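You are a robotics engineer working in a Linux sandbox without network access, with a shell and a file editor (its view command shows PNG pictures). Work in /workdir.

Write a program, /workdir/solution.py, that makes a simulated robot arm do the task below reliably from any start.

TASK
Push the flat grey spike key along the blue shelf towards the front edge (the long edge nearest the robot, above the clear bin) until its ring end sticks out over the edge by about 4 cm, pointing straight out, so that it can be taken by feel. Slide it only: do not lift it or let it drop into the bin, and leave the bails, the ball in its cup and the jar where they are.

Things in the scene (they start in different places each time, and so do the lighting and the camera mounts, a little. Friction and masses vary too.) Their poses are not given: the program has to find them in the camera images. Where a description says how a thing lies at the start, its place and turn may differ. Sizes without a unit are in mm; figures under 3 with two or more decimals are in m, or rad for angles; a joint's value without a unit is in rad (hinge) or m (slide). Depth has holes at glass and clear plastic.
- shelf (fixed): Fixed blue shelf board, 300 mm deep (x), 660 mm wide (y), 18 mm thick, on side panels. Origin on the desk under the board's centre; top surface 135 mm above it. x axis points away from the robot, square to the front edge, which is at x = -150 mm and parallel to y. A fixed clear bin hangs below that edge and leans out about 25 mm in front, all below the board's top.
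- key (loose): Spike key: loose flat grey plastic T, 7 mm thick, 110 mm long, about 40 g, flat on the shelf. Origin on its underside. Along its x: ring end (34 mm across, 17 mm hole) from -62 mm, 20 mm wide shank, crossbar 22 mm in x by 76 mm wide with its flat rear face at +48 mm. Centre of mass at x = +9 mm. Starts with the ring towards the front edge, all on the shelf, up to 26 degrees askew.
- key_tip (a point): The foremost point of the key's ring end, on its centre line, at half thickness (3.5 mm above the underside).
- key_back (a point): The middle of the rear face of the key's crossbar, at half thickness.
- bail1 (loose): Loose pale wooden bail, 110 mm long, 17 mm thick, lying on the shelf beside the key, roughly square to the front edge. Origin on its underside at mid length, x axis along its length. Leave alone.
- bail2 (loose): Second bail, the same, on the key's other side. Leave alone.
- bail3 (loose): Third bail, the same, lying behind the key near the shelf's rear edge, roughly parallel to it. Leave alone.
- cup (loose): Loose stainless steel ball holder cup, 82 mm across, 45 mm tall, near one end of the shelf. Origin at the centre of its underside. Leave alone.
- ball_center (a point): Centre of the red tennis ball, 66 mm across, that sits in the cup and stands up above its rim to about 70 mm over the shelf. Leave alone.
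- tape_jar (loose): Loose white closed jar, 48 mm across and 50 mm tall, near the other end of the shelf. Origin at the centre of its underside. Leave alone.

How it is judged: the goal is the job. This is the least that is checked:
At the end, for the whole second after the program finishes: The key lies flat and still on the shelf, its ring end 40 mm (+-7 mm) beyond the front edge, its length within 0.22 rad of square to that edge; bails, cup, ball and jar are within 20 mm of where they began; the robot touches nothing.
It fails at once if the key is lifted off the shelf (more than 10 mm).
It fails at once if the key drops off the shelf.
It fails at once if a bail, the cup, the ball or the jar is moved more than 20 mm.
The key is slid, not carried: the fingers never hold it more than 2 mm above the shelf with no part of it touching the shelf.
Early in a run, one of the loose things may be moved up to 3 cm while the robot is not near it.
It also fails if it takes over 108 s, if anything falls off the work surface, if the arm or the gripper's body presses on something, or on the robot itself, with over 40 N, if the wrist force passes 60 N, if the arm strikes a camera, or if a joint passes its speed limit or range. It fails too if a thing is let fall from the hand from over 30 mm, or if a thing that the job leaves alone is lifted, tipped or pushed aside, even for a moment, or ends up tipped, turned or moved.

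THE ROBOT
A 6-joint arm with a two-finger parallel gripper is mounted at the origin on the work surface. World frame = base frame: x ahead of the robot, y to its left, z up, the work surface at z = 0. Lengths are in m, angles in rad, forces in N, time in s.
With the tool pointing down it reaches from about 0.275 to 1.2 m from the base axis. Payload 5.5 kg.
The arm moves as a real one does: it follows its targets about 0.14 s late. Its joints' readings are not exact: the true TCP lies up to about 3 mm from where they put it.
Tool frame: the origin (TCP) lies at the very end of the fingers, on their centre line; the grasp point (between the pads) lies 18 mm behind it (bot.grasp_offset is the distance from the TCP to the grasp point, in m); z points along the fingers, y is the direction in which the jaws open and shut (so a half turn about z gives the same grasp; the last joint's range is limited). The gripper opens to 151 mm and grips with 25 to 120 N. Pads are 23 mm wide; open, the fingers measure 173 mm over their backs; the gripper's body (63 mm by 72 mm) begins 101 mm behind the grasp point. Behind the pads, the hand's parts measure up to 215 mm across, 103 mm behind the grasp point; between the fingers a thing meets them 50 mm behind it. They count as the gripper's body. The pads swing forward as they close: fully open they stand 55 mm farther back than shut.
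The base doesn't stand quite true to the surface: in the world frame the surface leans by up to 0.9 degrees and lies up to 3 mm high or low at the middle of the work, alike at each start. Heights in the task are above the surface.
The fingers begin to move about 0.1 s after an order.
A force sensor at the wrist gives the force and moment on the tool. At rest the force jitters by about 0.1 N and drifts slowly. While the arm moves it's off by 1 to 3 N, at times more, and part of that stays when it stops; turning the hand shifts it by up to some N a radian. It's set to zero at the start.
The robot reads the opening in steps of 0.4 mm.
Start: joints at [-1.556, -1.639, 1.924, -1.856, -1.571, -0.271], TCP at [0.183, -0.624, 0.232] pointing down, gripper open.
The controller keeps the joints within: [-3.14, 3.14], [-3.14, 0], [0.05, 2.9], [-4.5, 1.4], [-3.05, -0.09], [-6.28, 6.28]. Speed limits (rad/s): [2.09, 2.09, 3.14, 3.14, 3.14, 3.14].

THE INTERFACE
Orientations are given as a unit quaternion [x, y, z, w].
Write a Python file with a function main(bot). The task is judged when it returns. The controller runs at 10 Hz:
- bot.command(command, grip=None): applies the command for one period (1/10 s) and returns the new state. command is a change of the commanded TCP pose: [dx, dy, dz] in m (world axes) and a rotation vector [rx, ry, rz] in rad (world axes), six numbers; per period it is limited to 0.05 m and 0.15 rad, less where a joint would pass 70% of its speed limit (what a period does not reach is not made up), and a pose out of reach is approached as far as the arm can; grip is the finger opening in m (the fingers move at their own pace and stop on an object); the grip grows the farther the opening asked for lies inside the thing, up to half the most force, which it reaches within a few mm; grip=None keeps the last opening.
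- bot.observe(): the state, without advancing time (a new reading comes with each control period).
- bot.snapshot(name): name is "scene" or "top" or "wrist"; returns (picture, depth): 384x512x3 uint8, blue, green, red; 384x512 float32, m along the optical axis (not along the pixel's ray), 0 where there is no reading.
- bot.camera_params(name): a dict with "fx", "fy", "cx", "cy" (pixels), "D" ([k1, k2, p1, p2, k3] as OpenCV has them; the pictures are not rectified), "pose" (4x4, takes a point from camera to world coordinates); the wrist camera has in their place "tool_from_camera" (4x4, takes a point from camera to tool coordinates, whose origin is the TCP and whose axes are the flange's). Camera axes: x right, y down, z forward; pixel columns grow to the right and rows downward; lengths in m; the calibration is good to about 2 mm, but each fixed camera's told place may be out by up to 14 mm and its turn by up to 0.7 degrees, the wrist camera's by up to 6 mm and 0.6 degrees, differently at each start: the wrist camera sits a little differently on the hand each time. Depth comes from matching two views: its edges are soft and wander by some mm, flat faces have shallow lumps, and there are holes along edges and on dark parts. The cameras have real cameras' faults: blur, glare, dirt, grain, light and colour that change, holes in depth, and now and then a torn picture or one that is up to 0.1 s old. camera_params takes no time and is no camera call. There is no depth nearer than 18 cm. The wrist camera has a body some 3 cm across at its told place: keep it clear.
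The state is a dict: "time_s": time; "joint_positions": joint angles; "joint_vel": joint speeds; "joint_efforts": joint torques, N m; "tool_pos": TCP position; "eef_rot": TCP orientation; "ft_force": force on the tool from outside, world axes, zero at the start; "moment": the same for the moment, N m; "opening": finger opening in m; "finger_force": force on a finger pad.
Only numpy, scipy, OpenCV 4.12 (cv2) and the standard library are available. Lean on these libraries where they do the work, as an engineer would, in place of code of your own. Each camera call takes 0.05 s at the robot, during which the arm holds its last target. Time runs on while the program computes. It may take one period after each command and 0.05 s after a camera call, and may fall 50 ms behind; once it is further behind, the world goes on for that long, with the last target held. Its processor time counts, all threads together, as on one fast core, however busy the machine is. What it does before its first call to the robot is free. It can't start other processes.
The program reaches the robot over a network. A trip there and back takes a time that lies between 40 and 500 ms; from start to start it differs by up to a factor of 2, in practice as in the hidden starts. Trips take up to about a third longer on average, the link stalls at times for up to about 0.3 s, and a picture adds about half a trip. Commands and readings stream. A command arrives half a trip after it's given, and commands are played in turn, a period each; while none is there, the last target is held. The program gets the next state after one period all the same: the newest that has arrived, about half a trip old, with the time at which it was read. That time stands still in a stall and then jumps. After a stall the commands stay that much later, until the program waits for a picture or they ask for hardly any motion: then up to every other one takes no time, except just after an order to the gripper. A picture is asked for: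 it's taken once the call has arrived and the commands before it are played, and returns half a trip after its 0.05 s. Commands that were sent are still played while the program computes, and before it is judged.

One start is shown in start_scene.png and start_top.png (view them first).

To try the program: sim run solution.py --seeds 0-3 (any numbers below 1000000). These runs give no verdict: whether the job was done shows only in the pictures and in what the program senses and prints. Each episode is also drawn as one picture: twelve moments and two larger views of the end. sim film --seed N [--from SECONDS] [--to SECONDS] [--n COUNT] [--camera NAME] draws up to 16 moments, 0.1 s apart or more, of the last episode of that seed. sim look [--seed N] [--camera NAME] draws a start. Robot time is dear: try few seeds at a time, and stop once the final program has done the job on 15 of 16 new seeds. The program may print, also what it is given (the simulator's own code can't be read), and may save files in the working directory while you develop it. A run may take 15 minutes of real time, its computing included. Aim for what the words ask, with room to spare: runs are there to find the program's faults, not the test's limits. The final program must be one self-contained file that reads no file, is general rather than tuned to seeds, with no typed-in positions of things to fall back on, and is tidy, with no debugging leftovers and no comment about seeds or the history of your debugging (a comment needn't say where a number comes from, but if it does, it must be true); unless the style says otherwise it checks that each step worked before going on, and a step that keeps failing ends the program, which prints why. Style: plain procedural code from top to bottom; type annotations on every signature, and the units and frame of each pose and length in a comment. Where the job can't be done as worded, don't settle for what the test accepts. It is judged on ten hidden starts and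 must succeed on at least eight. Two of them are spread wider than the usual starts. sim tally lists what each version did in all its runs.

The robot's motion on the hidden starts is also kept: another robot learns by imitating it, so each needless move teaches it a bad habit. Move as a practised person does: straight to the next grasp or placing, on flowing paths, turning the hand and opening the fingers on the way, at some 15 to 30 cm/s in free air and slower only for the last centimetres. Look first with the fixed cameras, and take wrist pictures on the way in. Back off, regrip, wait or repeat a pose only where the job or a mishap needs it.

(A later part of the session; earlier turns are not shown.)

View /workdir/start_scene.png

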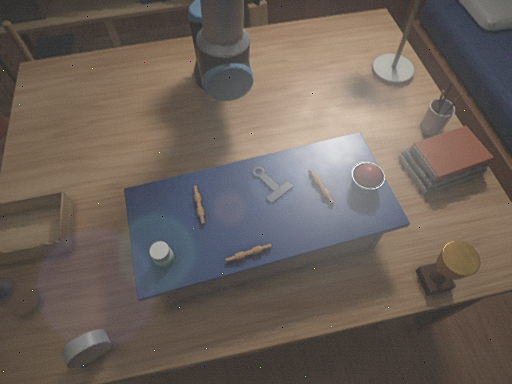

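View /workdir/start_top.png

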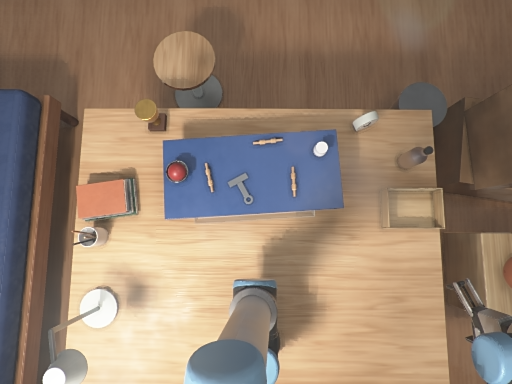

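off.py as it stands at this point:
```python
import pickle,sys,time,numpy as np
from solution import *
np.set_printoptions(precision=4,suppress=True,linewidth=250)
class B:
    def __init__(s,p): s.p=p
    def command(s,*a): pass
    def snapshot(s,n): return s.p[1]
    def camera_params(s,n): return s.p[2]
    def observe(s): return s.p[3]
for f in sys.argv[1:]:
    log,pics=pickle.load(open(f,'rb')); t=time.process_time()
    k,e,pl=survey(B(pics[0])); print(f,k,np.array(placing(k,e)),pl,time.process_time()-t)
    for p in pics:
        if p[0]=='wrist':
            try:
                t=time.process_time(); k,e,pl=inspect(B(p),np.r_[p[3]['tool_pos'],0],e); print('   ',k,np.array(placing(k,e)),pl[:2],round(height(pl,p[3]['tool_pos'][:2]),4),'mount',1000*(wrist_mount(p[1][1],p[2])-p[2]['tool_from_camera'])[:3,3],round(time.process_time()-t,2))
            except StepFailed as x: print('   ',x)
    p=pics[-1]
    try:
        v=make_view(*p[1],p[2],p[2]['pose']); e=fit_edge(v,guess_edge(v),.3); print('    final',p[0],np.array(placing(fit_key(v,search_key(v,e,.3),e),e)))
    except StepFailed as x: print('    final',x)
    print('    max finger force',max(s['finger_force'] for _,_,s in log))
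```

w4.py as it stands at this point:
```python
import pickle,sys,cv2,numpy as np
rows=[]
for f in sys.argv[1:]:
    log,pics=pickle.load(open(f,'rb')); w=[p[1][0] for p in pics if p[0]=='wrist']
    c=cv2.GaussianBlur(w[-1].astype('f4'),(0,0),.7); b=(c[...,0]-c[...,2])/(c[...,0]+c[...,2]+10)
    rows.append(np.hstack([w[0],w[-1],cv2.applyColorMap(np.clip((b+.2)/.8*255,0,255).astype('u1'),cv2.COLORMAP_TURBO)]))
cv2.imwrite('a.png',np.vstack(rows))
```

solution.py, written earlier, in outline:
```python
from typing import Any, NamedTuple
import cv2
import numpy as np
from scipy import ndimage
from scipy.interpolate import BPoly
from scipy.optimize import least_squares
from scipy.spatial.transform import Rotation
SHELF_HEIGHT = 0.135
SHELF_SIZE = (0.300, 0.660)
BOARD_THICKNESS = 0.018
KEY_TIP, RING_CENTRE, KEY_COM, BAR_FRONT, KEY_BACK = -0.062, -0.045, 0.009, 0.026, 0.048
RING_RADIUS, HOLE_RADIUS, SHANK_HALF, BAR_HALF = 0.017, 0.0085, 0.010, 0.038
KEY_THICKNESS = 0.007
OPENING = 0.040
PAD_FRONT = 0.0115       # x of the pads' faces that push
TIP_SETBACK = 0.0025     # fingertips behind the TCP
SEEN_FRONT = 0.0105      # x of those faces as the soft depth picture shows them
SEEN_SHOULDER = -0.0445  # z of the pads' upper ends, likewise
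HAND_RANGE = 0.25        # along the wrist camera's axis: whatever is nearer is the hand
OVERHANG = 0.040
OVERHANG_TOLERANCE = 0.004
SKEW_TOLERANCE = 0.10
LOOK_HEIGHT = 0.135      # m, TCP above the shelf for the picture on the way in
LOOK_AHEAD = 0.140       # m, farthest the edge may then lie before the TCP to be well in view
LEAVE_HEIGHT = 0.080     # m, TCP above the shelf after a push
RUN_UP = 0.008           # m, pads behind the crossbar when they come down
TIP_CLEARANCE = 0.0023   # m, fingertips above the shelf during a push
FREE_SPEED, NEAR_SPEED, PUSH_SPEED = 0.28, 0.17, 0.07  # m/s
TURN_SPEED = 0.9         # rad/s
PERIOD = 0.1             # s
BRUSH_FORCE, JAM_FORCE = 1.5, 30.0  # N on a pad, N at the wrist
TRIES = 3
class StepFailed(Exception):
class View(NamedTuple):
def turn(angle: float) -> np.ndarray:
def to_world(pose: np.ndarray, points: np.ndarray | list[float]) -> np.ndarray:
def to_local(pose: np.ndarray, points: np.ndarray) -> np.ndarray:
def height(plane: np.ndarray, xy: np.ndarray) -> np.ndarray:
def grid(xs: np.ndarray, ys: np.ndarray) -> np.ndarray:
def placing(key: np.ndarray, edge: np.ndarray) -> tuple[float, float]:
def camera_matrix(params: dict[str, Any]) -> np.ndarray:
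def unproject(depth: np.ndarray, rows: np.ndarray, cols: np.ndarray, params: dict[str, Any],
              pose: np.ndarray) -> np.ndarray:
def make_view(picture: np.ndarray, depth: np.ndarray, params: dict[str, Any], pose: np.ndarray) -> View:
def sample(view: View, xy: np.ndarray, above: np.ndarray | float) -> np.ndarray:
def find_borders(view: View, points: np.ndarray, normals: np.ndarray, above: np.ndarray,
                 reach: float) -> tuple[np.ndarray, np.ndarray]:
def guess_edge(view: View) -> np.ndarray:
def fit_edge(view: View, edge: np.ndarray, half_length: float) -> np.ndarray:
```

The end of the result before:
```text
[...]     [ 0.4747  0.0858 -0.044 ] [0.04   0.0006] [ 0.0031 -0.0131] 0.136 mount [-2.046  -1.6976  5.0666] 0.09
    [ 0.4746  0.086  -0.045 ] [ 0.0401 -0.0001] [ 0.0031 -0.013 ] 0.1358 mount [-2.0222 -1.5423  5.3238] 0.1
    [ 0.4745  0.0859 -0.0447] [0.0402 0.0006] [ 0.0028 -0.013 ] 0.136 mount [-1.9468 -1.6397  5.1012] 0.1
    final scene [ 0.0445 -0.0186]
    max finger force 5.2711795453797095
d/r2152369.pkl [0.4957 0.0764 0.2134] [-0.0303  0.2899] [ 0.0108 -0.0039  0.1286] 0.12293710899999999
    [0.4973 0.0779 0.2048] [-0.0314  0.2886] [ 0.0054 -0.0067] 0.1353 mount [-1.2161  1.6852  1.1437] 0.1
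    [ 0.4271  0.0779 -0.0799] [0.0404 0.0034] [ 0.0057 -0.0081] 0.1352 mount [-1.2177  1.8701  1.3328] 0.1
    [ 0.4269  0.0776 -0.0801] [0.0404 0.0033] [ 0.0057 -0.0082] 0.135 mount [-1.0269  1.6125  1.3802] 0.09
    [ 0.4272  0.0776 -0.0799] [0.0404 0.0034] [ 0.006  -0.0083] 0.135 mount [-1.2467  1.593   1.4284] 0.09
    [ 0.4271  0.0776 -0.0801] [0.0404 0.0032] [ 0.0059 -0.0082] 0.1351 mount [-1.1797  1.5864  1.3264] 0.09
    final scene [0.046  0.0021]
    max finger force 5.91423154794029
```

```bash
cd /workdir; cat > chk.py <<'E'
import pickle,sys,numpy as np
from solution import *
exec(open('off.py').read().split('for f in')[0])
def ortho(p,pose,pl,e,y0,z):
    c=grid(np.arange(-.055,.085,.00025),y0+np.arange(-.05,.05,.00025)); xy=to_world(e,c)
    im=np.dstack([sample(View(p[1][0][...,i].astype('f4'),camera_matrix(p[2]),p[2]['D'],pose,pl,None),xy,z) for i in range(3)])
    im=np.nan_to_num(im).astype('u1').copy()
    for x in(-.04,0,.07): r=int((x+.055)*4000); im[r,::3]=(0,0,255)
    return im
rows=[]
for f in sys.argv[1:]:
    log,pics=pickle.load(open(f,'rb')); k,e,pl=survey(B(pics[0])); p=[p for p in pics if p[0]=='wrist'][-1]; st=p[3]
    k,e,pl=inspect(B(p),np.r_[st['tool_pos'],0],e)
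    T=np.eye(4); T[:3,:3]=Rotation.from_quat(st['eef_rot']).as_matrix(); T[:3,3]=st['tool_pos']; T=T@wrist_mount(p[1][1],p[2])
    r=[ortho(p,T,pl,e,to_local(e,k[:2])[1],z) for z in (.007,0)]
    p=pics[-1]; v=make_view(*p[1],p[2],p[2]['pose']); e=fit_edge(v,guess_edge(v),.3); k=search_key(v,e,.3)
    r+=[ortho(p,v.pose,v.plane,e,to_local(e,k[:2])[1],z) for z in (.007,0)]
    rows.append(np.hstack(r))
cv2.imwrite('a.png',np.vstack(rows))
E
python3 chk.py d/r2152358.pkl d/r2152369.pkl
```

View /workdir/a.png

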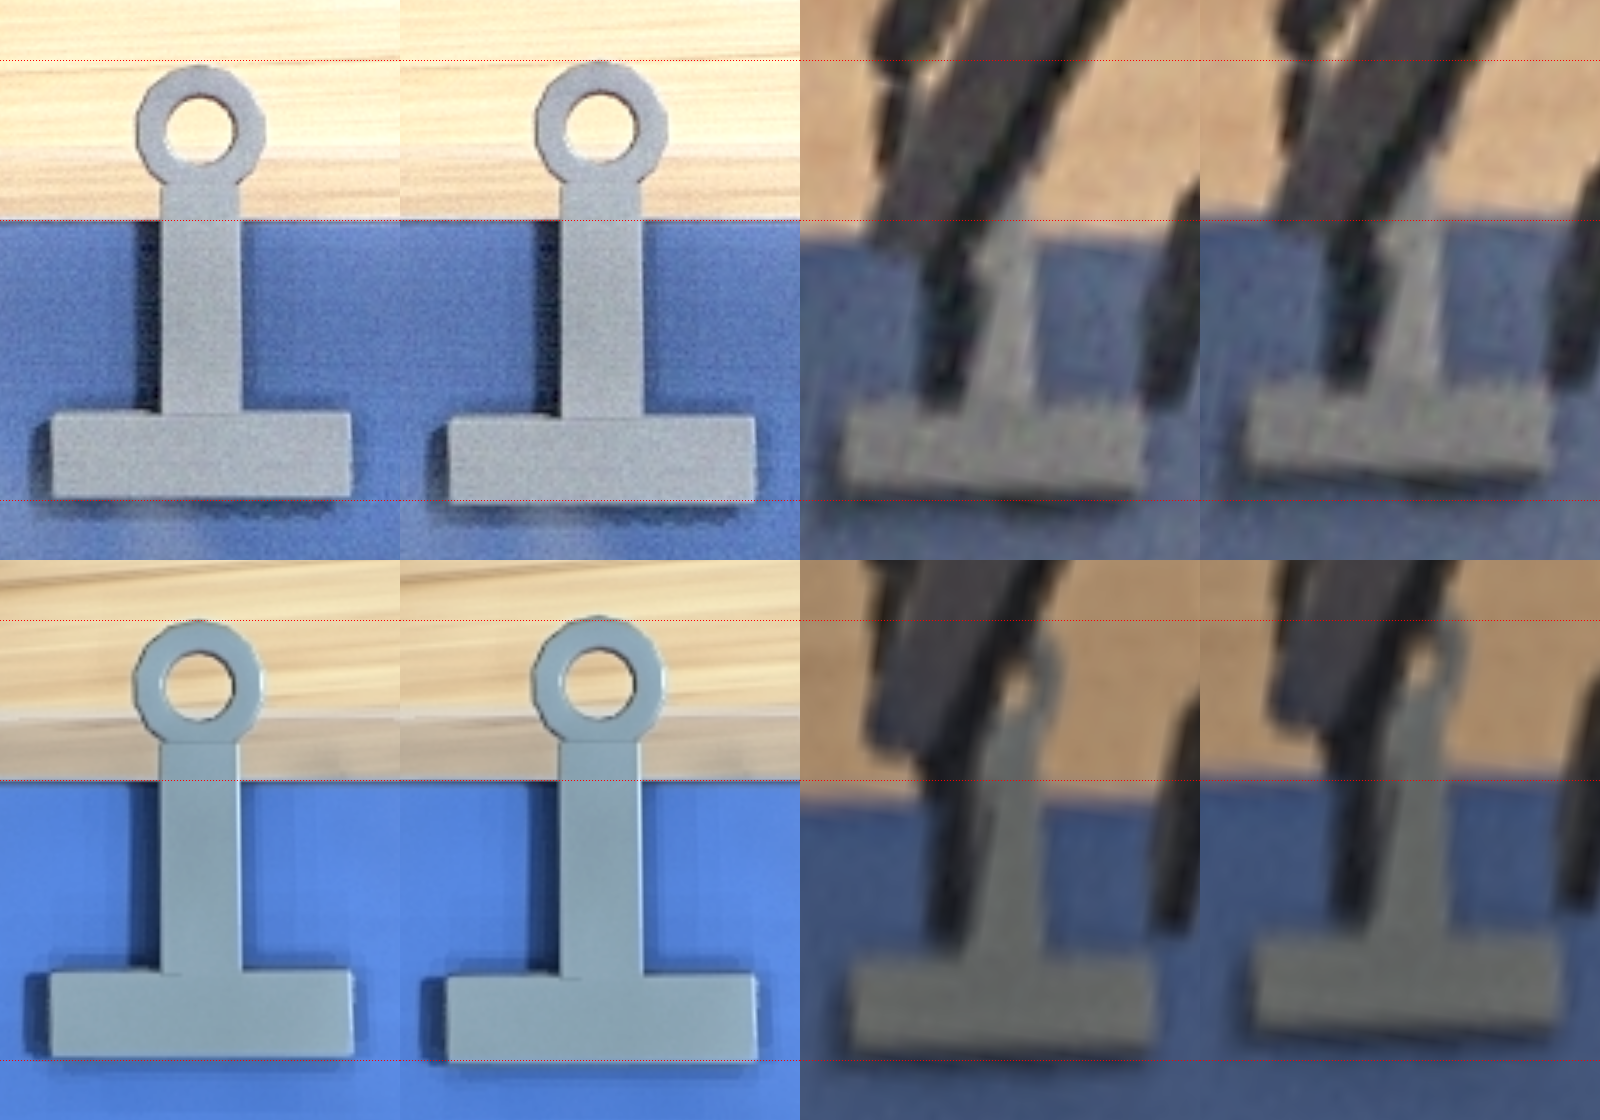

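```bash
cd /workdir; sed -i '/a correlation is undefined/d' solution.py; mv d/r*.pkl old/
cat > nudge.py <<'E'

_survey=survey
def survey(bot):
    k,e,p=_survey(bot); a=np.pi+(int(k[1]*1e5)%5-2)*0.8; print('nudge dir',round(a,2))
    k[:2]+=.033*np.array([np.cos(a),np.sin(a)]); return k,e,p
E
cat solution.py nudge.py wrap.py > dev.py; sim run dev.py --seeds 8-11; python3 off.py d/r*.pkl | grep -v final;  python3 w4.py d/r*.pkl
```

View /workdir/a.png

```text
seed 8: ran (12.72 s, 0.23 s of it while the program computed)
  peaks (forces smoothed over 0.04 s; joint_speed as a share of its limit): {'wrist_N': 1.1, 'joint_speed': 0.42}
  printed:
    nudge dir 3.14
    Pushes made: 0. Overhang -60.9 mm, skew -0.115 rad.
    Pushes made: 1. Overhang 39.8 mm, skew -0.007 rad.
    The key is in place.
    /workdir/d/r2154230.pkl
seed 9: ran (13.31 s, 0.23 s of it while the program computed)
  peaks (forces smoothed over 0.04 s; joint_speed as a share of its limit): {'wrist_N': 1.1, 'joint_speed': 0.33}
  printed:
    nudge dir 3.14
    Pushes made: 0. Overhang -55.4 mm, skew 0.375 rad.
    Pushes made: 1. Overhang 41.4 mm, skew 0.001 rad.
    The key is in place.
    /workdir/d/r2154239.pkl
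seed 10: ran (11.81 s, 0.23 s of it while the program computed)
  peaks (forces smoothed over 0.04 s; joint_speed as a share of its limit): {'wrist_N': 1.09, 'joint_speed': 0.41}
  printed:
    nudge dir 4.74
    Pushes made: 0. Overhang -42.7 mm, skew 0.306 rad.
    Pushes made: 1. Overhang 39.5 mm, skew 0.002 rad.
    The key is in place.
    /workdir/d/r2154217.pkl
seed 11: ran (12.77 s, 0.2 s of it while the program computed)
  peaks (forces smoothed over 0.04 s; joint_speed as a share of its limit): {'wrist_N': 1.1, 'joint_speed': 0.5}
  printed:
    nudge dir 3.14
    Pushes made: 0. Overhang -23.3 mm, skew -0.337 rad.
    Pushes made: 1. Overhang 38.6 mm, skew 0.000 rad.
    The key is in place.
    /workdir/d/r2154230.pkl
seed 8 drawn, picture: /workdir/pics/film_16_8.png
seed 9 drawn, picture: /workdir/pics/film_16_9.png
seed 10 drawn, picture: /workdir/pics/film_16_10.png
seed 11 drawn, picture: /workdir/pics/film_16_11.png
4 run
d/r2154217.pkl [ 0.5025 -0.165   0.1969] [-0.0418  0.308 ] [0.0028 0.0046 0.13  ] 0.16784097599999992
    [ 0.5026 -0.1679  0.1957] [-0.0427  0.3061] [-0.0019 -0.0125] 0.1371 mount [ 1.4181  4.2141 -2.3979] 0.11
    [ 0.4218 -0.1666 -0.1079] [0.0395 0.0025] [-0.0033 -0.0122] 0.1367 mount [ 1.4083  4.117  -2.299 ] 0.09
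    max finger force 0.0401220093057475
d/r2154230.pkl [ 0.4292  0.142  -0.471 ] [-0.0228 -0.3312] [-0.0056 -0.0069  0.139 ] 0.1045507240000001
    [ 0.4446  0.1408 -0.4875] [-0.0233 -0.3371] [ 0.0061 -0.0027] 0.1352 mount [ 2.9478 -2.2366 -0.9067] 0.1
    [ 0.3861  0.1557 -0.1491] [0.0386 0.0002] [ 0.0034 -0.0015] 0.1353 mount [ 2.8109 -2.2424 -1.0237] 0.1
    max finger force 0.047607138051262154
d/r2154239.pkl [0.6055 0.0729 0.458 ] [-0.0545  0.383 ] [ 0.0068 -0.0036  0.1289] 0.12264897799999996
    [0.5886 0.0649 0.4518] [-0.0554  0.3751] [-0.0064 -0.011 ] 0.1353 mount [-2.4114 -2.5497  0.7659] 0.12
    [0.4966 0.0469 0.0779] [0.0414 0.0012] [-0.0071 -0.0079] 0.1352 mount [-2.2846 -2.5999  1.1278] 0.11
    max finger force 0.10345195552304176
```

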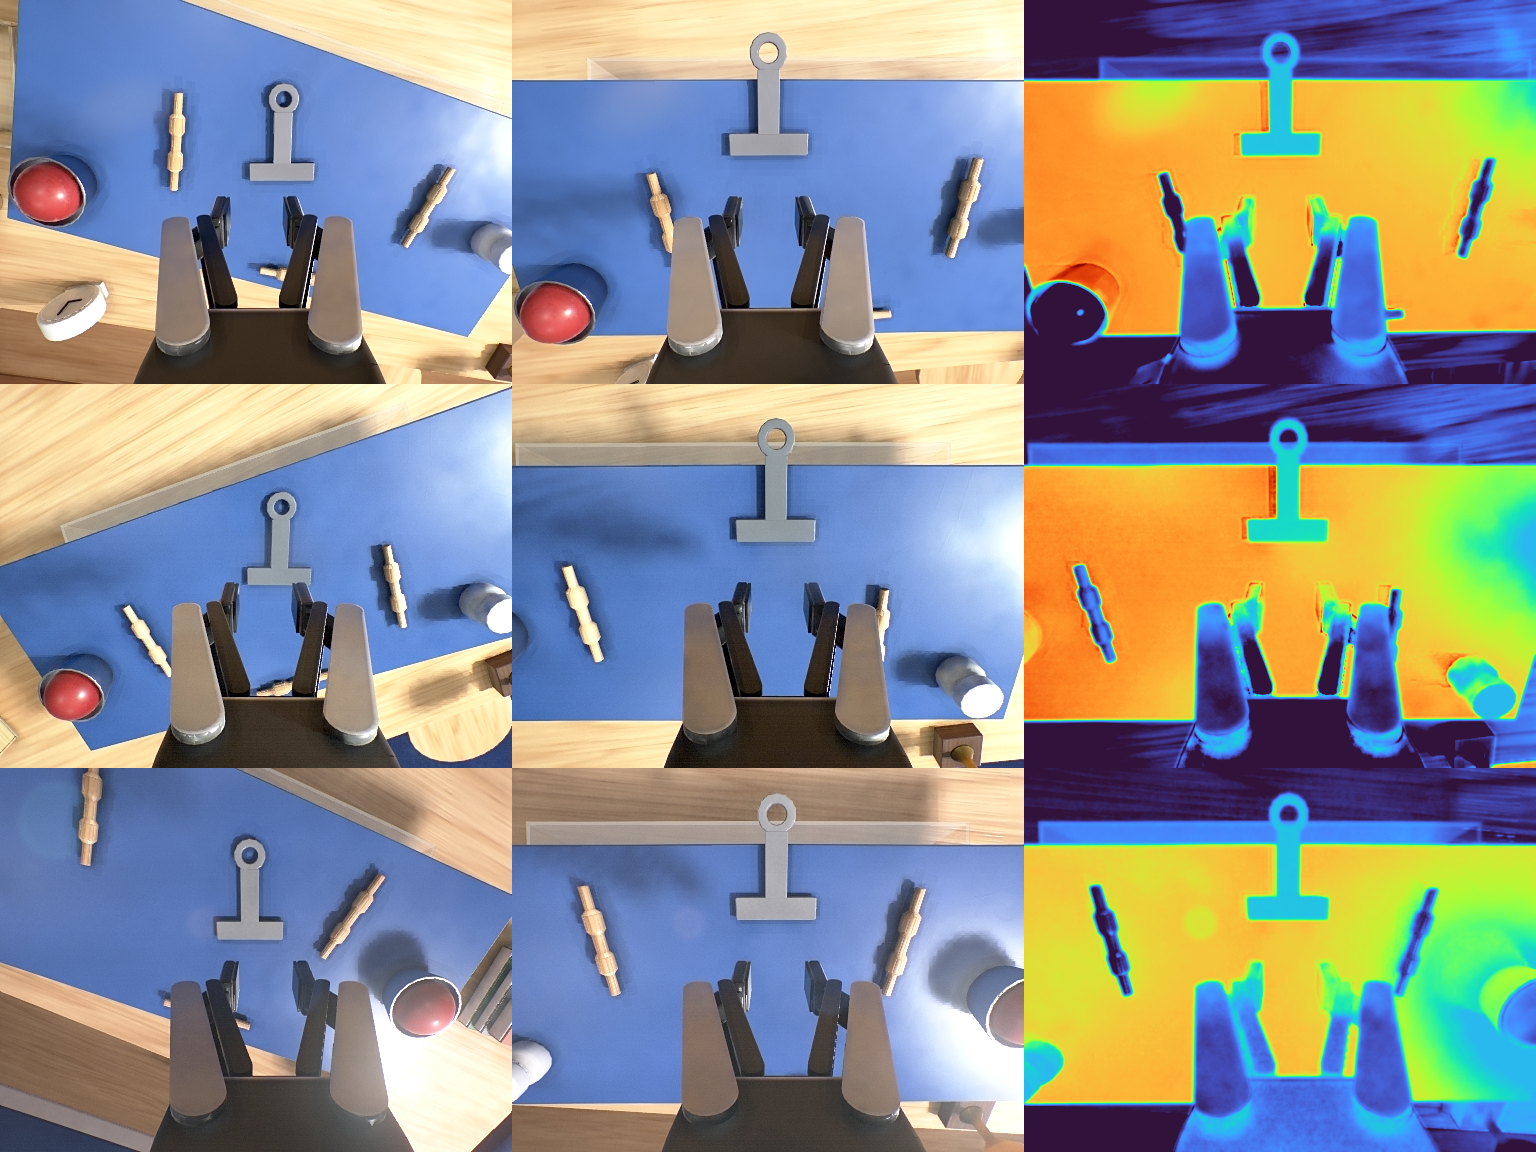

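```bash
cd /workdir; sed -n '18,60p;268,460p' solution.py; awk 'length>120' solution.py; sim run solution.py --seeds 100-107
```

```text
from scipy.interpolate import BPoly
from scipy.optimize import least_squares
from scipy.spatial.transform import Rotation

# Shelf (m): top above the work surface, depth and width, board thickness.
SHELF_HEIGHT = 0.135
SHELF_SIZE = (0.300, 0.660)
BOARD_THICKNESS = 0.018

# Key (m, key frame): stations along x, then half widths and thickness.
KEY_TIP, RING_CENTRE, KEY_COM, BAR_FRONT, KEY_BACK = -0.062, -0.045, 0.009, 0.026, 0.048
RING_RADIUS, HOLE_RADIUS, SHANK_HALF, BAR_HALF = 0.017, 0.0085, 0.010, 0.038
KEY_THICKNESS = 0.007

# Hand (m, tool frame) at the pushing opening.
OPENING = 0.040
PAD_FRONT = 0.0115       # x of the pads' faces that push
TIP_SETBACK = 0.0025     # fingertips behind the TCP
SEEN_FRONT = 0.0105      # x of those faces as the soft depth picture shows them
SEEN_SHOULDER = -0.0445  # z of the pads' upper ends, likewise
HAND_RANGE = 0.25        # along the wrist camera's axis: whatever is nearer is the hand

# Goal: overhang (m, square to the edge) and the errors accepted (m, rad).
OVERHANG = 0.040
OVERHANG_TOLERANCE = 0.004
SKEW_TOLERANCE = 0.10

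# Motion.
LOOK_HEIGHT = 0.135      # m, TCP above the shelf for the picture on the way in
LOOK_AHEAD = 0.140       # m, farthest the edge may then lie before the TCP to be well in view
LEAVE_HEIGHT = 0.080     # m, TCP above the shelf after a push
RUN_UP = 0.008           # m, pads behind the crossbar when they come down
TIP_CLEARANCE = 0.0023   # m, fingertips above the shelf during a push
FREE_SPEED, NEAR_SPEED, PUSH_SPEED = 0.28, 0.17, 0.07  # m/s
TURN_SPEED = 0.9         # rad/s
PERIOD = 0.1             # s
BRUSH_FORCE, JAM_FORCE = 1.5, 30.0  # N on a pad, N at the wrist
TRIES = 3


class StepFailed(Exception):
    """A step did not work; the message says why."""

    for _ in range(3):
        x, y, z = unproject(depth, rows, cols, params, mount).T  # m, tool frame
        pads = (abs(x) < 0.025) & (abs(y) < 0.04) & (abs(z + 0.028) < 0.01)
        sides = y[pads & (y > 0)], y[pads & (y < 0)]
        if min(map(len, sides)) < 30:
            raise StepFailed("the pads are not in the wrist picture")
        middle = (np.percentile(sides[0], 15) + np.percentile(sides[1], 85)) / 2
        front = np.percentile(x[pads], 70)
        inset = abs(y - middle) - OPENING / 2
        shoulders = (abs(inset - 0.004) < 0.002) & (abs(front - x - 0.0085) < 0.0055) & (abs(z - SEEN_SHOULDER) < 0.01)
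        if shoulders.sum() < 20:
            raise StepFailed("the pads' upper ends are not in the wrist picture")
        mount[:3, 3] += (SEEN_FRONT - front, -middle, SEEN_SHOULDER - np.median(z[shoulders]))
    return mount


def hand_pixels(depth: np.ndarray) -> np.ndarray:
    """Which pixels of a wrist picture show the hand: the near patch that reaches its foot."""
    patches, _ = ndimage.label(ndimage.binary_opening(depth < HAND_RANGE, iterations=2))
    foot = patches[-10]
    return ndimage.binary_dilation(np.isin(patches, foot[foot > 0]), iterations=2)


def survey(bot: Any) -> tuple[np.ndarray, np.ndarray, np.ndarray]:
    """Flat poses of the key and of the edge before it, and the board's plane, from a fixed camera."""
    for name in ("top", "scene") * TRIES:
        params = bot.camera_params(name)
        try:
            view = make_view(*bot.snapshot(name), params, params["pose"])
            edge = fit_edge(view, guess_edge(view), 0.3)
            key = fit_key(view, search_key(view, edge, 0.3), edge)
        except StepFailed as failure:
            reason = failure
            continue
        edge[:2] = to_world(edge, [0.0, to_local(edge, key[:2])[1]])
        return key, edge, view.plane
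    raise StepFailed(f"fixed cameras: {reason}")


def inspect(bot: Any, hand: np.ndarray, edge: np.ndarray) -> tuple[np.ndarray, np.ndarray, np.ndarray]:
    """The same from the wrist camera, given the commanded hand pose and the edge's rough flat pose."""
    params = bot.camera_params("wrist")
    for _ in range(2):  # the arm trails its targets
        send(bot, hand, hand)
    for _ in range(2):
        picture, depth = bot.snapshot("wrist")
        state = bot.observe()
        tool = np.eye(4)  # tool to world, m
        tool[:3, :3], tool[:3, 3] = Rotation.from_quat(state["eef_rot"]).as_matrix(), state["tool_pos"]
        try:
            if np.linalg.norm(state["tool_pos"] - hand[:3]) > 0.002 or abs(state["opening"] - OPENING) > 0.002:
                raise StepFailed("the hand is not as it was commanded")
            view = make_view(picture, depth, params, tool @ wrist_mount(depth, params))
            view.blue[hand_pixels(depth)] = np.nan
            seen_edge = fit_edge(view, edge, 0.15)
            return fit_key(view, search_key(view, seen_edge, 0.15), seen_edge), seen_edge, view.plane
        except StepFailed as failure:
            reason = failure
    raise StepFailed(f"wrist camera: {reason}")


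def curve(*controls: np.ndarray) -> np.ndarray:
    """Hand poses along the Bezier curve with the given hand poses as control points."""
    return BPoly(np.array(controls)[:, None], [0, 1])(np.linspace(0, 1, 60))


def pace(path: np.ndarray, speed: float, ramp: float) -> np.ndarray:
    """One hand pose a period along a path, at up to `speed` m/s, easing in and out for `ramp` s."""
    moves = np.diff(path, axis=0)
    cost = np.maximum(np.linalg.norm(moves[:, :3], axis=1) / speed, abs(moves[:, 3]) / TURN_SPEED)
    clock = np.append(0, np.cumsum(cost))  # s at full speed
    count = int(np.ceil((clock[-1] + ramp) / PERIOD))
    times = (np.arange(count) + 0.5) * PERIOD
    rates = np.sin(np.minimum(np.minimum(times, times[::-1]) / ramp, 1) * np.pi / 2) ** 2
    due = np.cumsum(rates) / rates.sum() * clock[-1]
    return np.column_stack([np.interp(due, clock, column) for column in path.T])


def send(bot: Any, hand: np.ndarray, target: np.ndarray) -> dict[str, Any]:
    """Command one period, from the commanded hand pose to the next; returns the state."""
    change = target - hand
    return bot.command([*change[:3], 0.0, 0.0, change[3]], OPENING)


def follow(bot: Any, path: np.ndarray, speed: float, ramp: float) -> np.ndarray:
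    """Move along a path of hand poses in free air (m/s, s); returns the commanded hand pose."""
    hand = path[0]
    for target in pace(path, speed, ramp):
        send(bot, hand, target)
        hand = target
    return hand


def approach(bot: Any, key: np.ndarray, edge: np.ndarray) -> np.ndarray:
    """Bring the hand over the key's crossbar, turned to match; returns the commanded hand pose."""
    state = bot.observe()
    backwards = Rotation.from_quat(state["eef_rot"]).apply([-1, 0, 0])
    hand = np.array([*state["tool_pos"], np.arctan2(backwards[1], backwards[0])])
    station = min(KEY_BACK, LOOK_AHEAD - to_local(edge, key[:2])[0])  # m, key frame x
    goal = np.array([*to_world(key, [station, 0.0]), SHELF_HEIGHT + LOOK_HEIGHT, key[2]])
    return follow(bot, curve(hand, (hand + goal) / 2 + (0, 0, 0.04, 0), goal), FREE_SPEED, 0.8)


def measure(bot: Any, hand: np.ndarray, edge: np.ndarray) -> tuple[np.ndarray, np.ndarray, np.ndarray, np.ndarray]:
    """Inspect, from higher up and aside if glare or the fingers spoil the view.

    Returns the commanded hand pose, the flat poses of key and edge, and the board's plane."""
    for _ in range(TRIES - 1):
        try:
            return hand, *inspect(bot, hand, edge)
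        except StepFailed as failure:
            print(f"Looking from elsewhere ({failure}).")
            shift = np.array([*turn(hand[3])[:, 1] * 0.05, 0.04, 0.0])  # m, world
            hand = follow(bot, curve(hand, hand + shift), NEAR_SPEED, 0.5)
    return hand, *inspect(bot, hand, edge)


def push_path(key: np.ndarray, edge: np.ndarray, plane: np.ndarray) -> np.ndarray:
    """Hand poses from the run-up behind the key to the end of the push.

    The key's centre of mass always moves along the key's length. Such a turn needs no
    sideways friction at the pads, so the crossbar stays flat against both."""
    _, skew = placing(key, edge)
    centre = to_world(key, [KEY_COM, 0.0])
    advance = to_local(edge, centre)[0] - (KEY_COM - KEY_TIP - OVERHANG)  # m, square to the edge
    progress = np.linspace(0, 1, 60)
    skews = skew * (1 + np.cos(np.pi * np.minimum(progress / 0.85, 1))) / 2
    axes = np.column_stack([np.cos(edge[2] + skews), np.sin(edge[2] + skews)])
    centres = centre - (np.cumsum(axes, axis=0) - axes[0]) * advance / np.cos(skews[1:]).sum()
    xy = centres + axes * (KEY_BACK - KEY_COM + PAD_FRONT)
    xy = np.vstack([xy[0] + axes[0] * RUN_UP, xy])
    z = height(plane, xy) + TIP_CLEARANCE - TIP_SETBACK
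    return np.column_stack([xy, z, edge[2] + np.append(skew, skews)])


def push(bot: Any, hand: np.ndarray, path: np.ndarray) -> np.ndarray:
    """Come down onto a path of hand poses and push along it; returns the commanded hand pose."""
    above = path[0] + (0, 0, 0.6 * (hand[2] - path[0, 2]), 0)
    descent, stroke = pace(curve(hand, above, path[0]), NEAR_SPEED, 0.7), pace(path, PUSH_SPEED, 0.6)
    overlap = 3  # periods of the run-up that round off the end of the descent
    descent[-overlap:] += stroke[:overlap] - path[0]
    rest, lift = bot.observe()["ft_force"], 0.0  # N, world; m above the path
    for pose in np.vstack([descent, stroke[overlap:]]):
        target = pose + (0, 0, lift, 0)
        state = send(bot, hand, target)
        hand = target
        if state["finger_force"] > BRUSH_FORCE:  # the fingertips brush the board
            lift = min(lift + 0.0004, 0.003)
        if np.linalg.norm(state["ft_force"] - rest) > JAM_FORCE:
            print("The push met too much resistance and was broken off.")
            break
    return hand


def withdraw(bot: Any, hand: np.ndarray) -> np.ndarray:
    """Leave the crossbar backwards and upwards; returns the commanded hand pose."""
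    back = np.array([*turn(hand[3])[:, 0], 0, 0]) * 0.012
    return follow(bot, curve(hand, hand + back, hand + back + (0, 0, LEAVE_HEIGHT, 0)), NEAR_SPEED, 0.5)


def place_key(bot: Any) -> None:
    """Do the job, or raise StepFailed."""
    key, edge, far_plane = survey(bot)
    hand = approach(bot, key, edge)
    for pushes in range(TRIES + 1):
        hand, key, edge, plane = measure(bot, hand, edge)
        overhang, skew = placing(key, edge)
        print(f"Pushes made: {pushes}. Overhang {overhang * 1000:.1f} mm, skew {skew:.3f} rad.")
        if abs(overhang - OVERHANG) < OVERHANG_TOLERANCE and abs(skew) < SKEW_TOLERANCE:
            return
        if overhang > OVERHANG - OVERHANG_TOLERANCE:
            raise StepFailed("the key is too far out for another push to correct it")
        if pushes == TRIES:
            raise StepFailed("the pushes did not bring the key to its place")
        # Either camera may be a little tilted: keep the height under the hand, share the slope.
        slope = (plane[:2] + far_plane[:2]) / 2
        plane = np.append(slope, height(plane, hand[:2]) - slope @ hand[:2])
        hand = push(bot, hand, push_path(key, edge, plane))
        hand = withdraw(bot, hand)


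def main(bot: Any) -> None:
    """Run the job and say how it ended."""
    try:
        place_key(bot)
        print("The key is in place.")
    except StepFailed as failure:
        print(f"Stopped: {failure}.")
seed 100: ran (12.12 s, 0.17 s of it while the program computed)
  peaks (forces smoothed over 0.04 s; joint_speed as a share of its limit): {'wrist_N': 1.12, 'joint_speed': 0.38}
  printed:
    Pushes made: 0. Overhang -69.0 mm, skew 0.366 rad.
    Pushes made: 1. Overhang 40.0 mm, skew -0.005 rad.
    The key is in place.
seed 101: ran (11.09 s, 0.1 s of it while the program computed)
  peaks (forces smoothed over 0.04 s; joint_speed as a share of its limit): {'wrist_N': 1.11, 'joint_speed': 0.4}
  printed:
    Pushes made: 0. Overhang -29.2 mm, skew -0.124 rad.
    Pushes made: 1. Overhang 39.6 mm, skew 0.005 rad.
    The key is in place.
seed 102: ran (11.92 s, 0.22 s of it while the program computed)
  peaks (forces smoothed over 0.04 s; joint_speed as a share of its limit): {'wrist_N': 1.58, 'joint_speed': 0.39}
  printed:
    Pushes made: 0. Overhang -50.4 mm, skew 0.055 rad.
    Pushes made: 1. Overhang 40.0 mm, skew 0.008 rad.
    The key is in place.
seed 103: ran (11.33 s, 0.19 s of it while the program computed)
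  peaks (forces smoothed over 0.04 s; joint_speed as a share of its limit): {'wrist_N': 1.12, 'joint_speed': 0.39}
  printed:
    Pushes made: 0. Overhang -60.0 mm, skew 0.147 rad.
    Pushes made: 1. Overhang 39.6 mm, skew -0.001 rad.
    The key is in place.
seed 104: ran (10.64 s, 0.06 s of it while the program computed)
  peaks (forces smoothed over 0.04 s; joint_speed as a share of its limit): {'wrist_N': 1.12, 'joint_speed': 0.43}
  printed:
    Pushes made: 0. Overhang -33.3 mm, skew -0.082 rad.
    Pushes made: 1. Overhang 40.1 mm, skew -0.003 rad.
    The key is in place.
seed 105: ran (11.53 s, 0.17 s of it while the program computed)
  peaks (forces smoothed over 0.04 s; joint_speed as a share of its limit): {'wrist_N': 1.11, 'joint_speed': 0.37}
  printed:
    Pushes made: 0. Overhang -33.6 mm, skew 0.025 rad.
    Pushes made: 1. Overhang 39.1 mm, skew 0.014 rad.
    The key is in place.
seed 106: ran (11.62 s, 0.17 s of it while the program computed)
  peaks (forces smoothed over 0.04 s; joint_speed as a share of its limit): {'wrist_N': 1.91, 'joint_speed': 0.43}
  printed:
    Pushes made: 0. Overhang -67.3 mm, skew -0.280 rad.
    Pushes made: 1. Overhang 39.8 mm, skew -0.008 rad.
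    The key is in place.
seed 107: ran (10.47 s, 0.15 s of it while the program computed)
  peaks (forces smoothed over 0.04 s; joint_speed as a share of its limit): {'wrist_N': 1.1, 'joint_speed': 0.37}
  printed:
    Pushes made: 0. Overhang -43.6 mm, skew 0.438 rad.
    Pushes made: 1. Overhang 40.6 mm, skew 0.007 rad.
    The key is in place.
seed 100 drawn, picture: /workdir/pics/film_24_100.png
seed 101 drawn, picture: /workdir/pics/film_24_101.png
seed 102 drawn, picture: /workdir/pics/film_24_102.png
seed 103 drawn, picture: /workdir/pics/film_24_103.png
seed 104 drawn, picture: /workdir/pics/film_24_104.png
seed 105 drawn, picture: /workdir/pics/film_24_105.png
seed 106 drawn, picture: /workdir/pics/film_24_106.png
seed 107 drawn, picture: /workdir/pics/film_24_107.png
8 run
```

```bash
cd /workdir; sim run solution.py --seeds 108-115; sim tally; python3 -c "
import cv2,glob,numpy as np
fs=sorted(glob.glob('pics/film_*_1[01][0-9].png'),key=lambda f:f[-7:]); print(len(fs))
im=[cv2.resize(cv2.imread(f)[675:,:600],(400,300)) for f in fs]
cv2.imwrite('a.png',np.vstack([np.hstack(im[i:i+4]) for i in range(0,16,4)]))"
```

View /workdir/a.png

View /workdir/pics/film_24_107.png

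```text
seed 108: ran (10.69 s, 0.18 s of it while the program computed)
  peaks (forces smoothed over 0.04 s; joint_speed as a share of its limit): {'wrist_N': 1.09, 'joint_speed': 0.36}
  printed:
    Pushes made: 0. Overhang -28.5 mm, skew 0.354 rad.
    Pushes made: 1. Overhang 40.4 mm, skew -0.005 rad.
    The key is in place.
seed 109: ran (11.92 s, 0.2 s of it while the program computed)
  peaks (forces smoothed over 0.04 s; joint_speed as a share of its limit): {'wrist_N': 1.12, 'joint_speed': 0.4}
  printed:
    Pushes made: 0. Overhang -46.0 mm, skew 0.004 rad.
    Pushes made: 1. Overhang 40.1 mm, skew -0.006 rad.
    The key is in place.
seed 110: ran (11.29 s, 0.19 s of it while the program computed)
  peaks (forces smoothed over 0.04 s; joint_speed as a share of its limit): {'wrist_N': 1.12, 'joint_speed': 0.38}
  printed:
    Pushes made: 0. Overhang -26.6 mm, skew 0.179 rad.
    Pushes made: 1. Overhang 40.8 mm, skew -0.002 rad.
    The key is in place.
seed 111: ran (11.47 s, 0.17 s of it while the program computed)
  peaks (forces smoothed over 0.04 s; joint_speed as a share of its limit): {'wrist_N': 1.11, 'joint_speed': 0.39}
  printed:
    Pushes made: 0. Overhang -58.6 mm, skew 0.423 rad.
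    Pushes made: 1. Overhang 40.7 mm, skew 0.006 rad.
    The key is in place.
seed 112: ran (11.19 s, 0.18 s of it while the program computed)
  peaks (forces smoothed over 0.04 s; joint_speed as a share of its limit): {'wrist_N': 1.12, 'joint_speed': 0.46}
  printed:
    Pushes made: 0. Overhang -17.8 mm, skew -0.214 rad.
    Pushes made: 1. Overhang 40.2 mm, skew 0.006 rad.
    The key is in place.
seed 113: ran (11.87 s, 0.16 s of it while the program computed)
  peaks (forces smoothed over 0.04 s; joint_speed as a share of its limit): {'wrist_N': 1.11, 'joint_speed': 0.4}
  printed:
    Pushes made: 0. Overhang -39.2 mm, skew -0.295 rad.
    Pushes made: 1. Overhang 39.5 mm, skew -0.003 rad.
    The key is in place.
seed 114: ran (11.42 s, 0.06 s of it while the program computed)
  peaks (forces smoothed over 0.04 s; joint_speed as a share of its limit): {'wrist_N': 1.08, 'joint_speed': 0.41}
  printed:
    Pushes made: 0. Overhang -45.7 mm, skew 0.012 rad.
    Pushes made: 1. Overhang 40.3 mm, skew -0.001 rad.
    The key is in place.
seed 115: ran (10.87 s, 0.15 s of it while the program computed)
  peaks (forces smoothed over 0.04 s; joint_speed as a share of its limit): {'wrist_N': 1.1, 'joint_speed': 0.39}
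  printed:
    Pushes made: 0. Overhang -13.0 mm, skew -0.081 rad.
    Pushes made: 1. Overhang 40.9 mm, skew -0.005 rad.
    The key is in place.
seed 108 drawn, picture: /workdir/pics/film_32_108.png
seed 109 drawn, picture: /workdir/pics/film_32_109.png
seed 110 drawn, picture: /workdir/pics/film_32_110.png
seed 111 drawn, picture: /workdir/pics/film_32_111.png
seed 112 drawn, picture: /workdir/pics/film_32_112.png
seed 113 drawn, picture: /workdir/pics/film_32_113.png
seed 114 drawn, picture: /workdir/pics/film_32_114.png
seed 115 drawn, picture: /workdir/pics/film_32_115.png
8 run
version 1, probe.py: 4 runs, on seeds 0-3; peak wrist force 0 N, highest fall 0 mm, largest shift of a thing to be left alone 0 mm
version 2, dev.py: 2 runs, on seeds 0-1; peak wrist force 41 N, highest fall 0 mm, largest shift of a thing to be left alone 0 mm
version 3, dev.py: 6 runs, on seeds 2-7; peak wrist force 14 N, highest fall 0 mm, largest shift of a thing to be left alone 0 mm
version 4, dev.py: 4 runs, on seeds 8-11; peak wrist force 1 N, highest fall 0 mm, largest shift of a thing to be left alone 0 mm
version 5, solution.py as it stands: 16 runs, on seeds 100-115; peak wrist force 2 N, highest fall 0 mm, largest shift of a thing to be left alone 0 mm
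16
```

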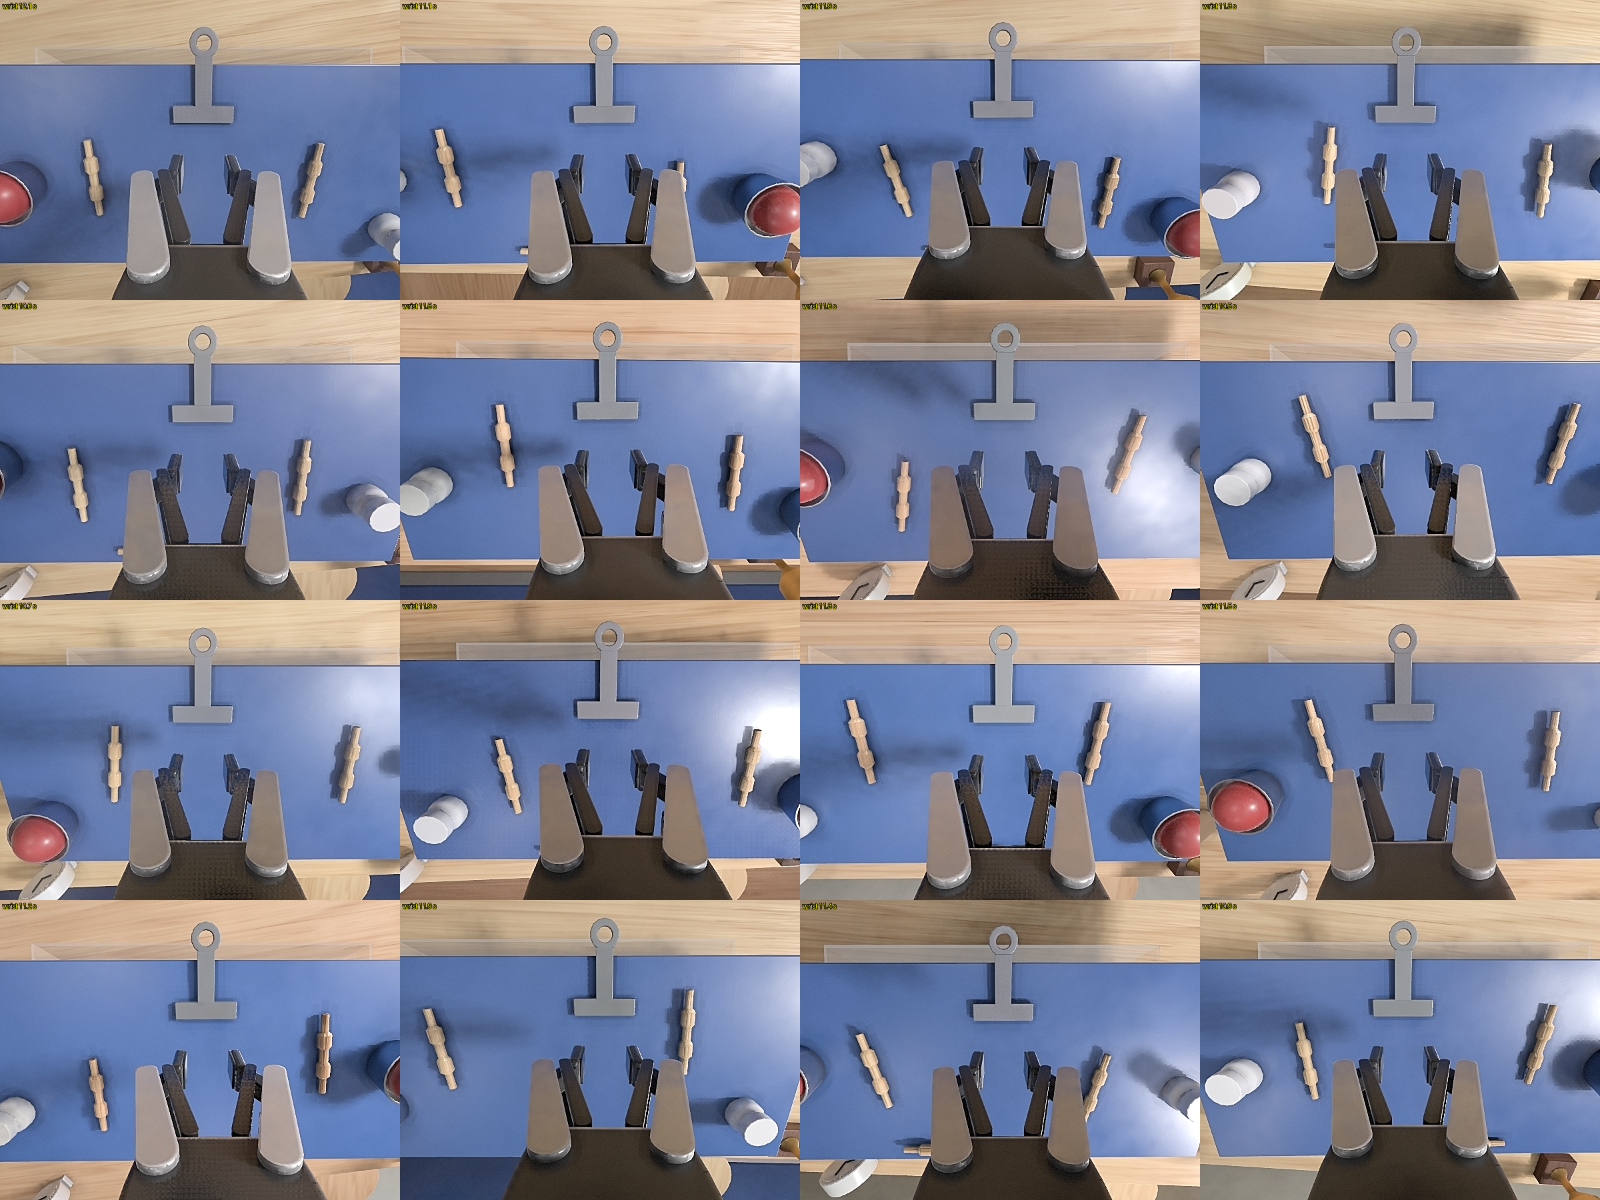

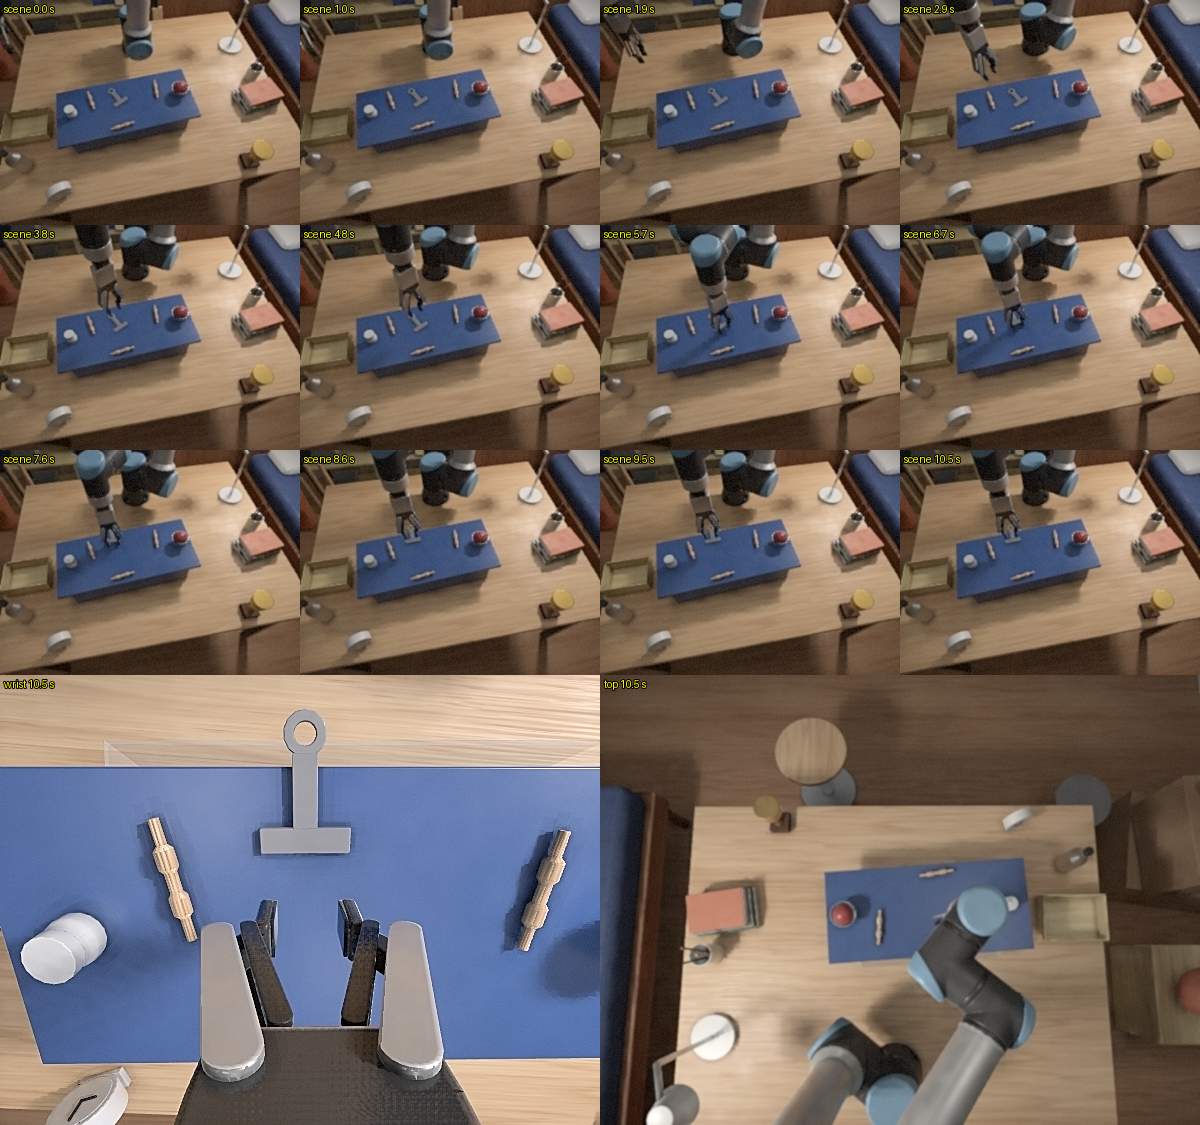

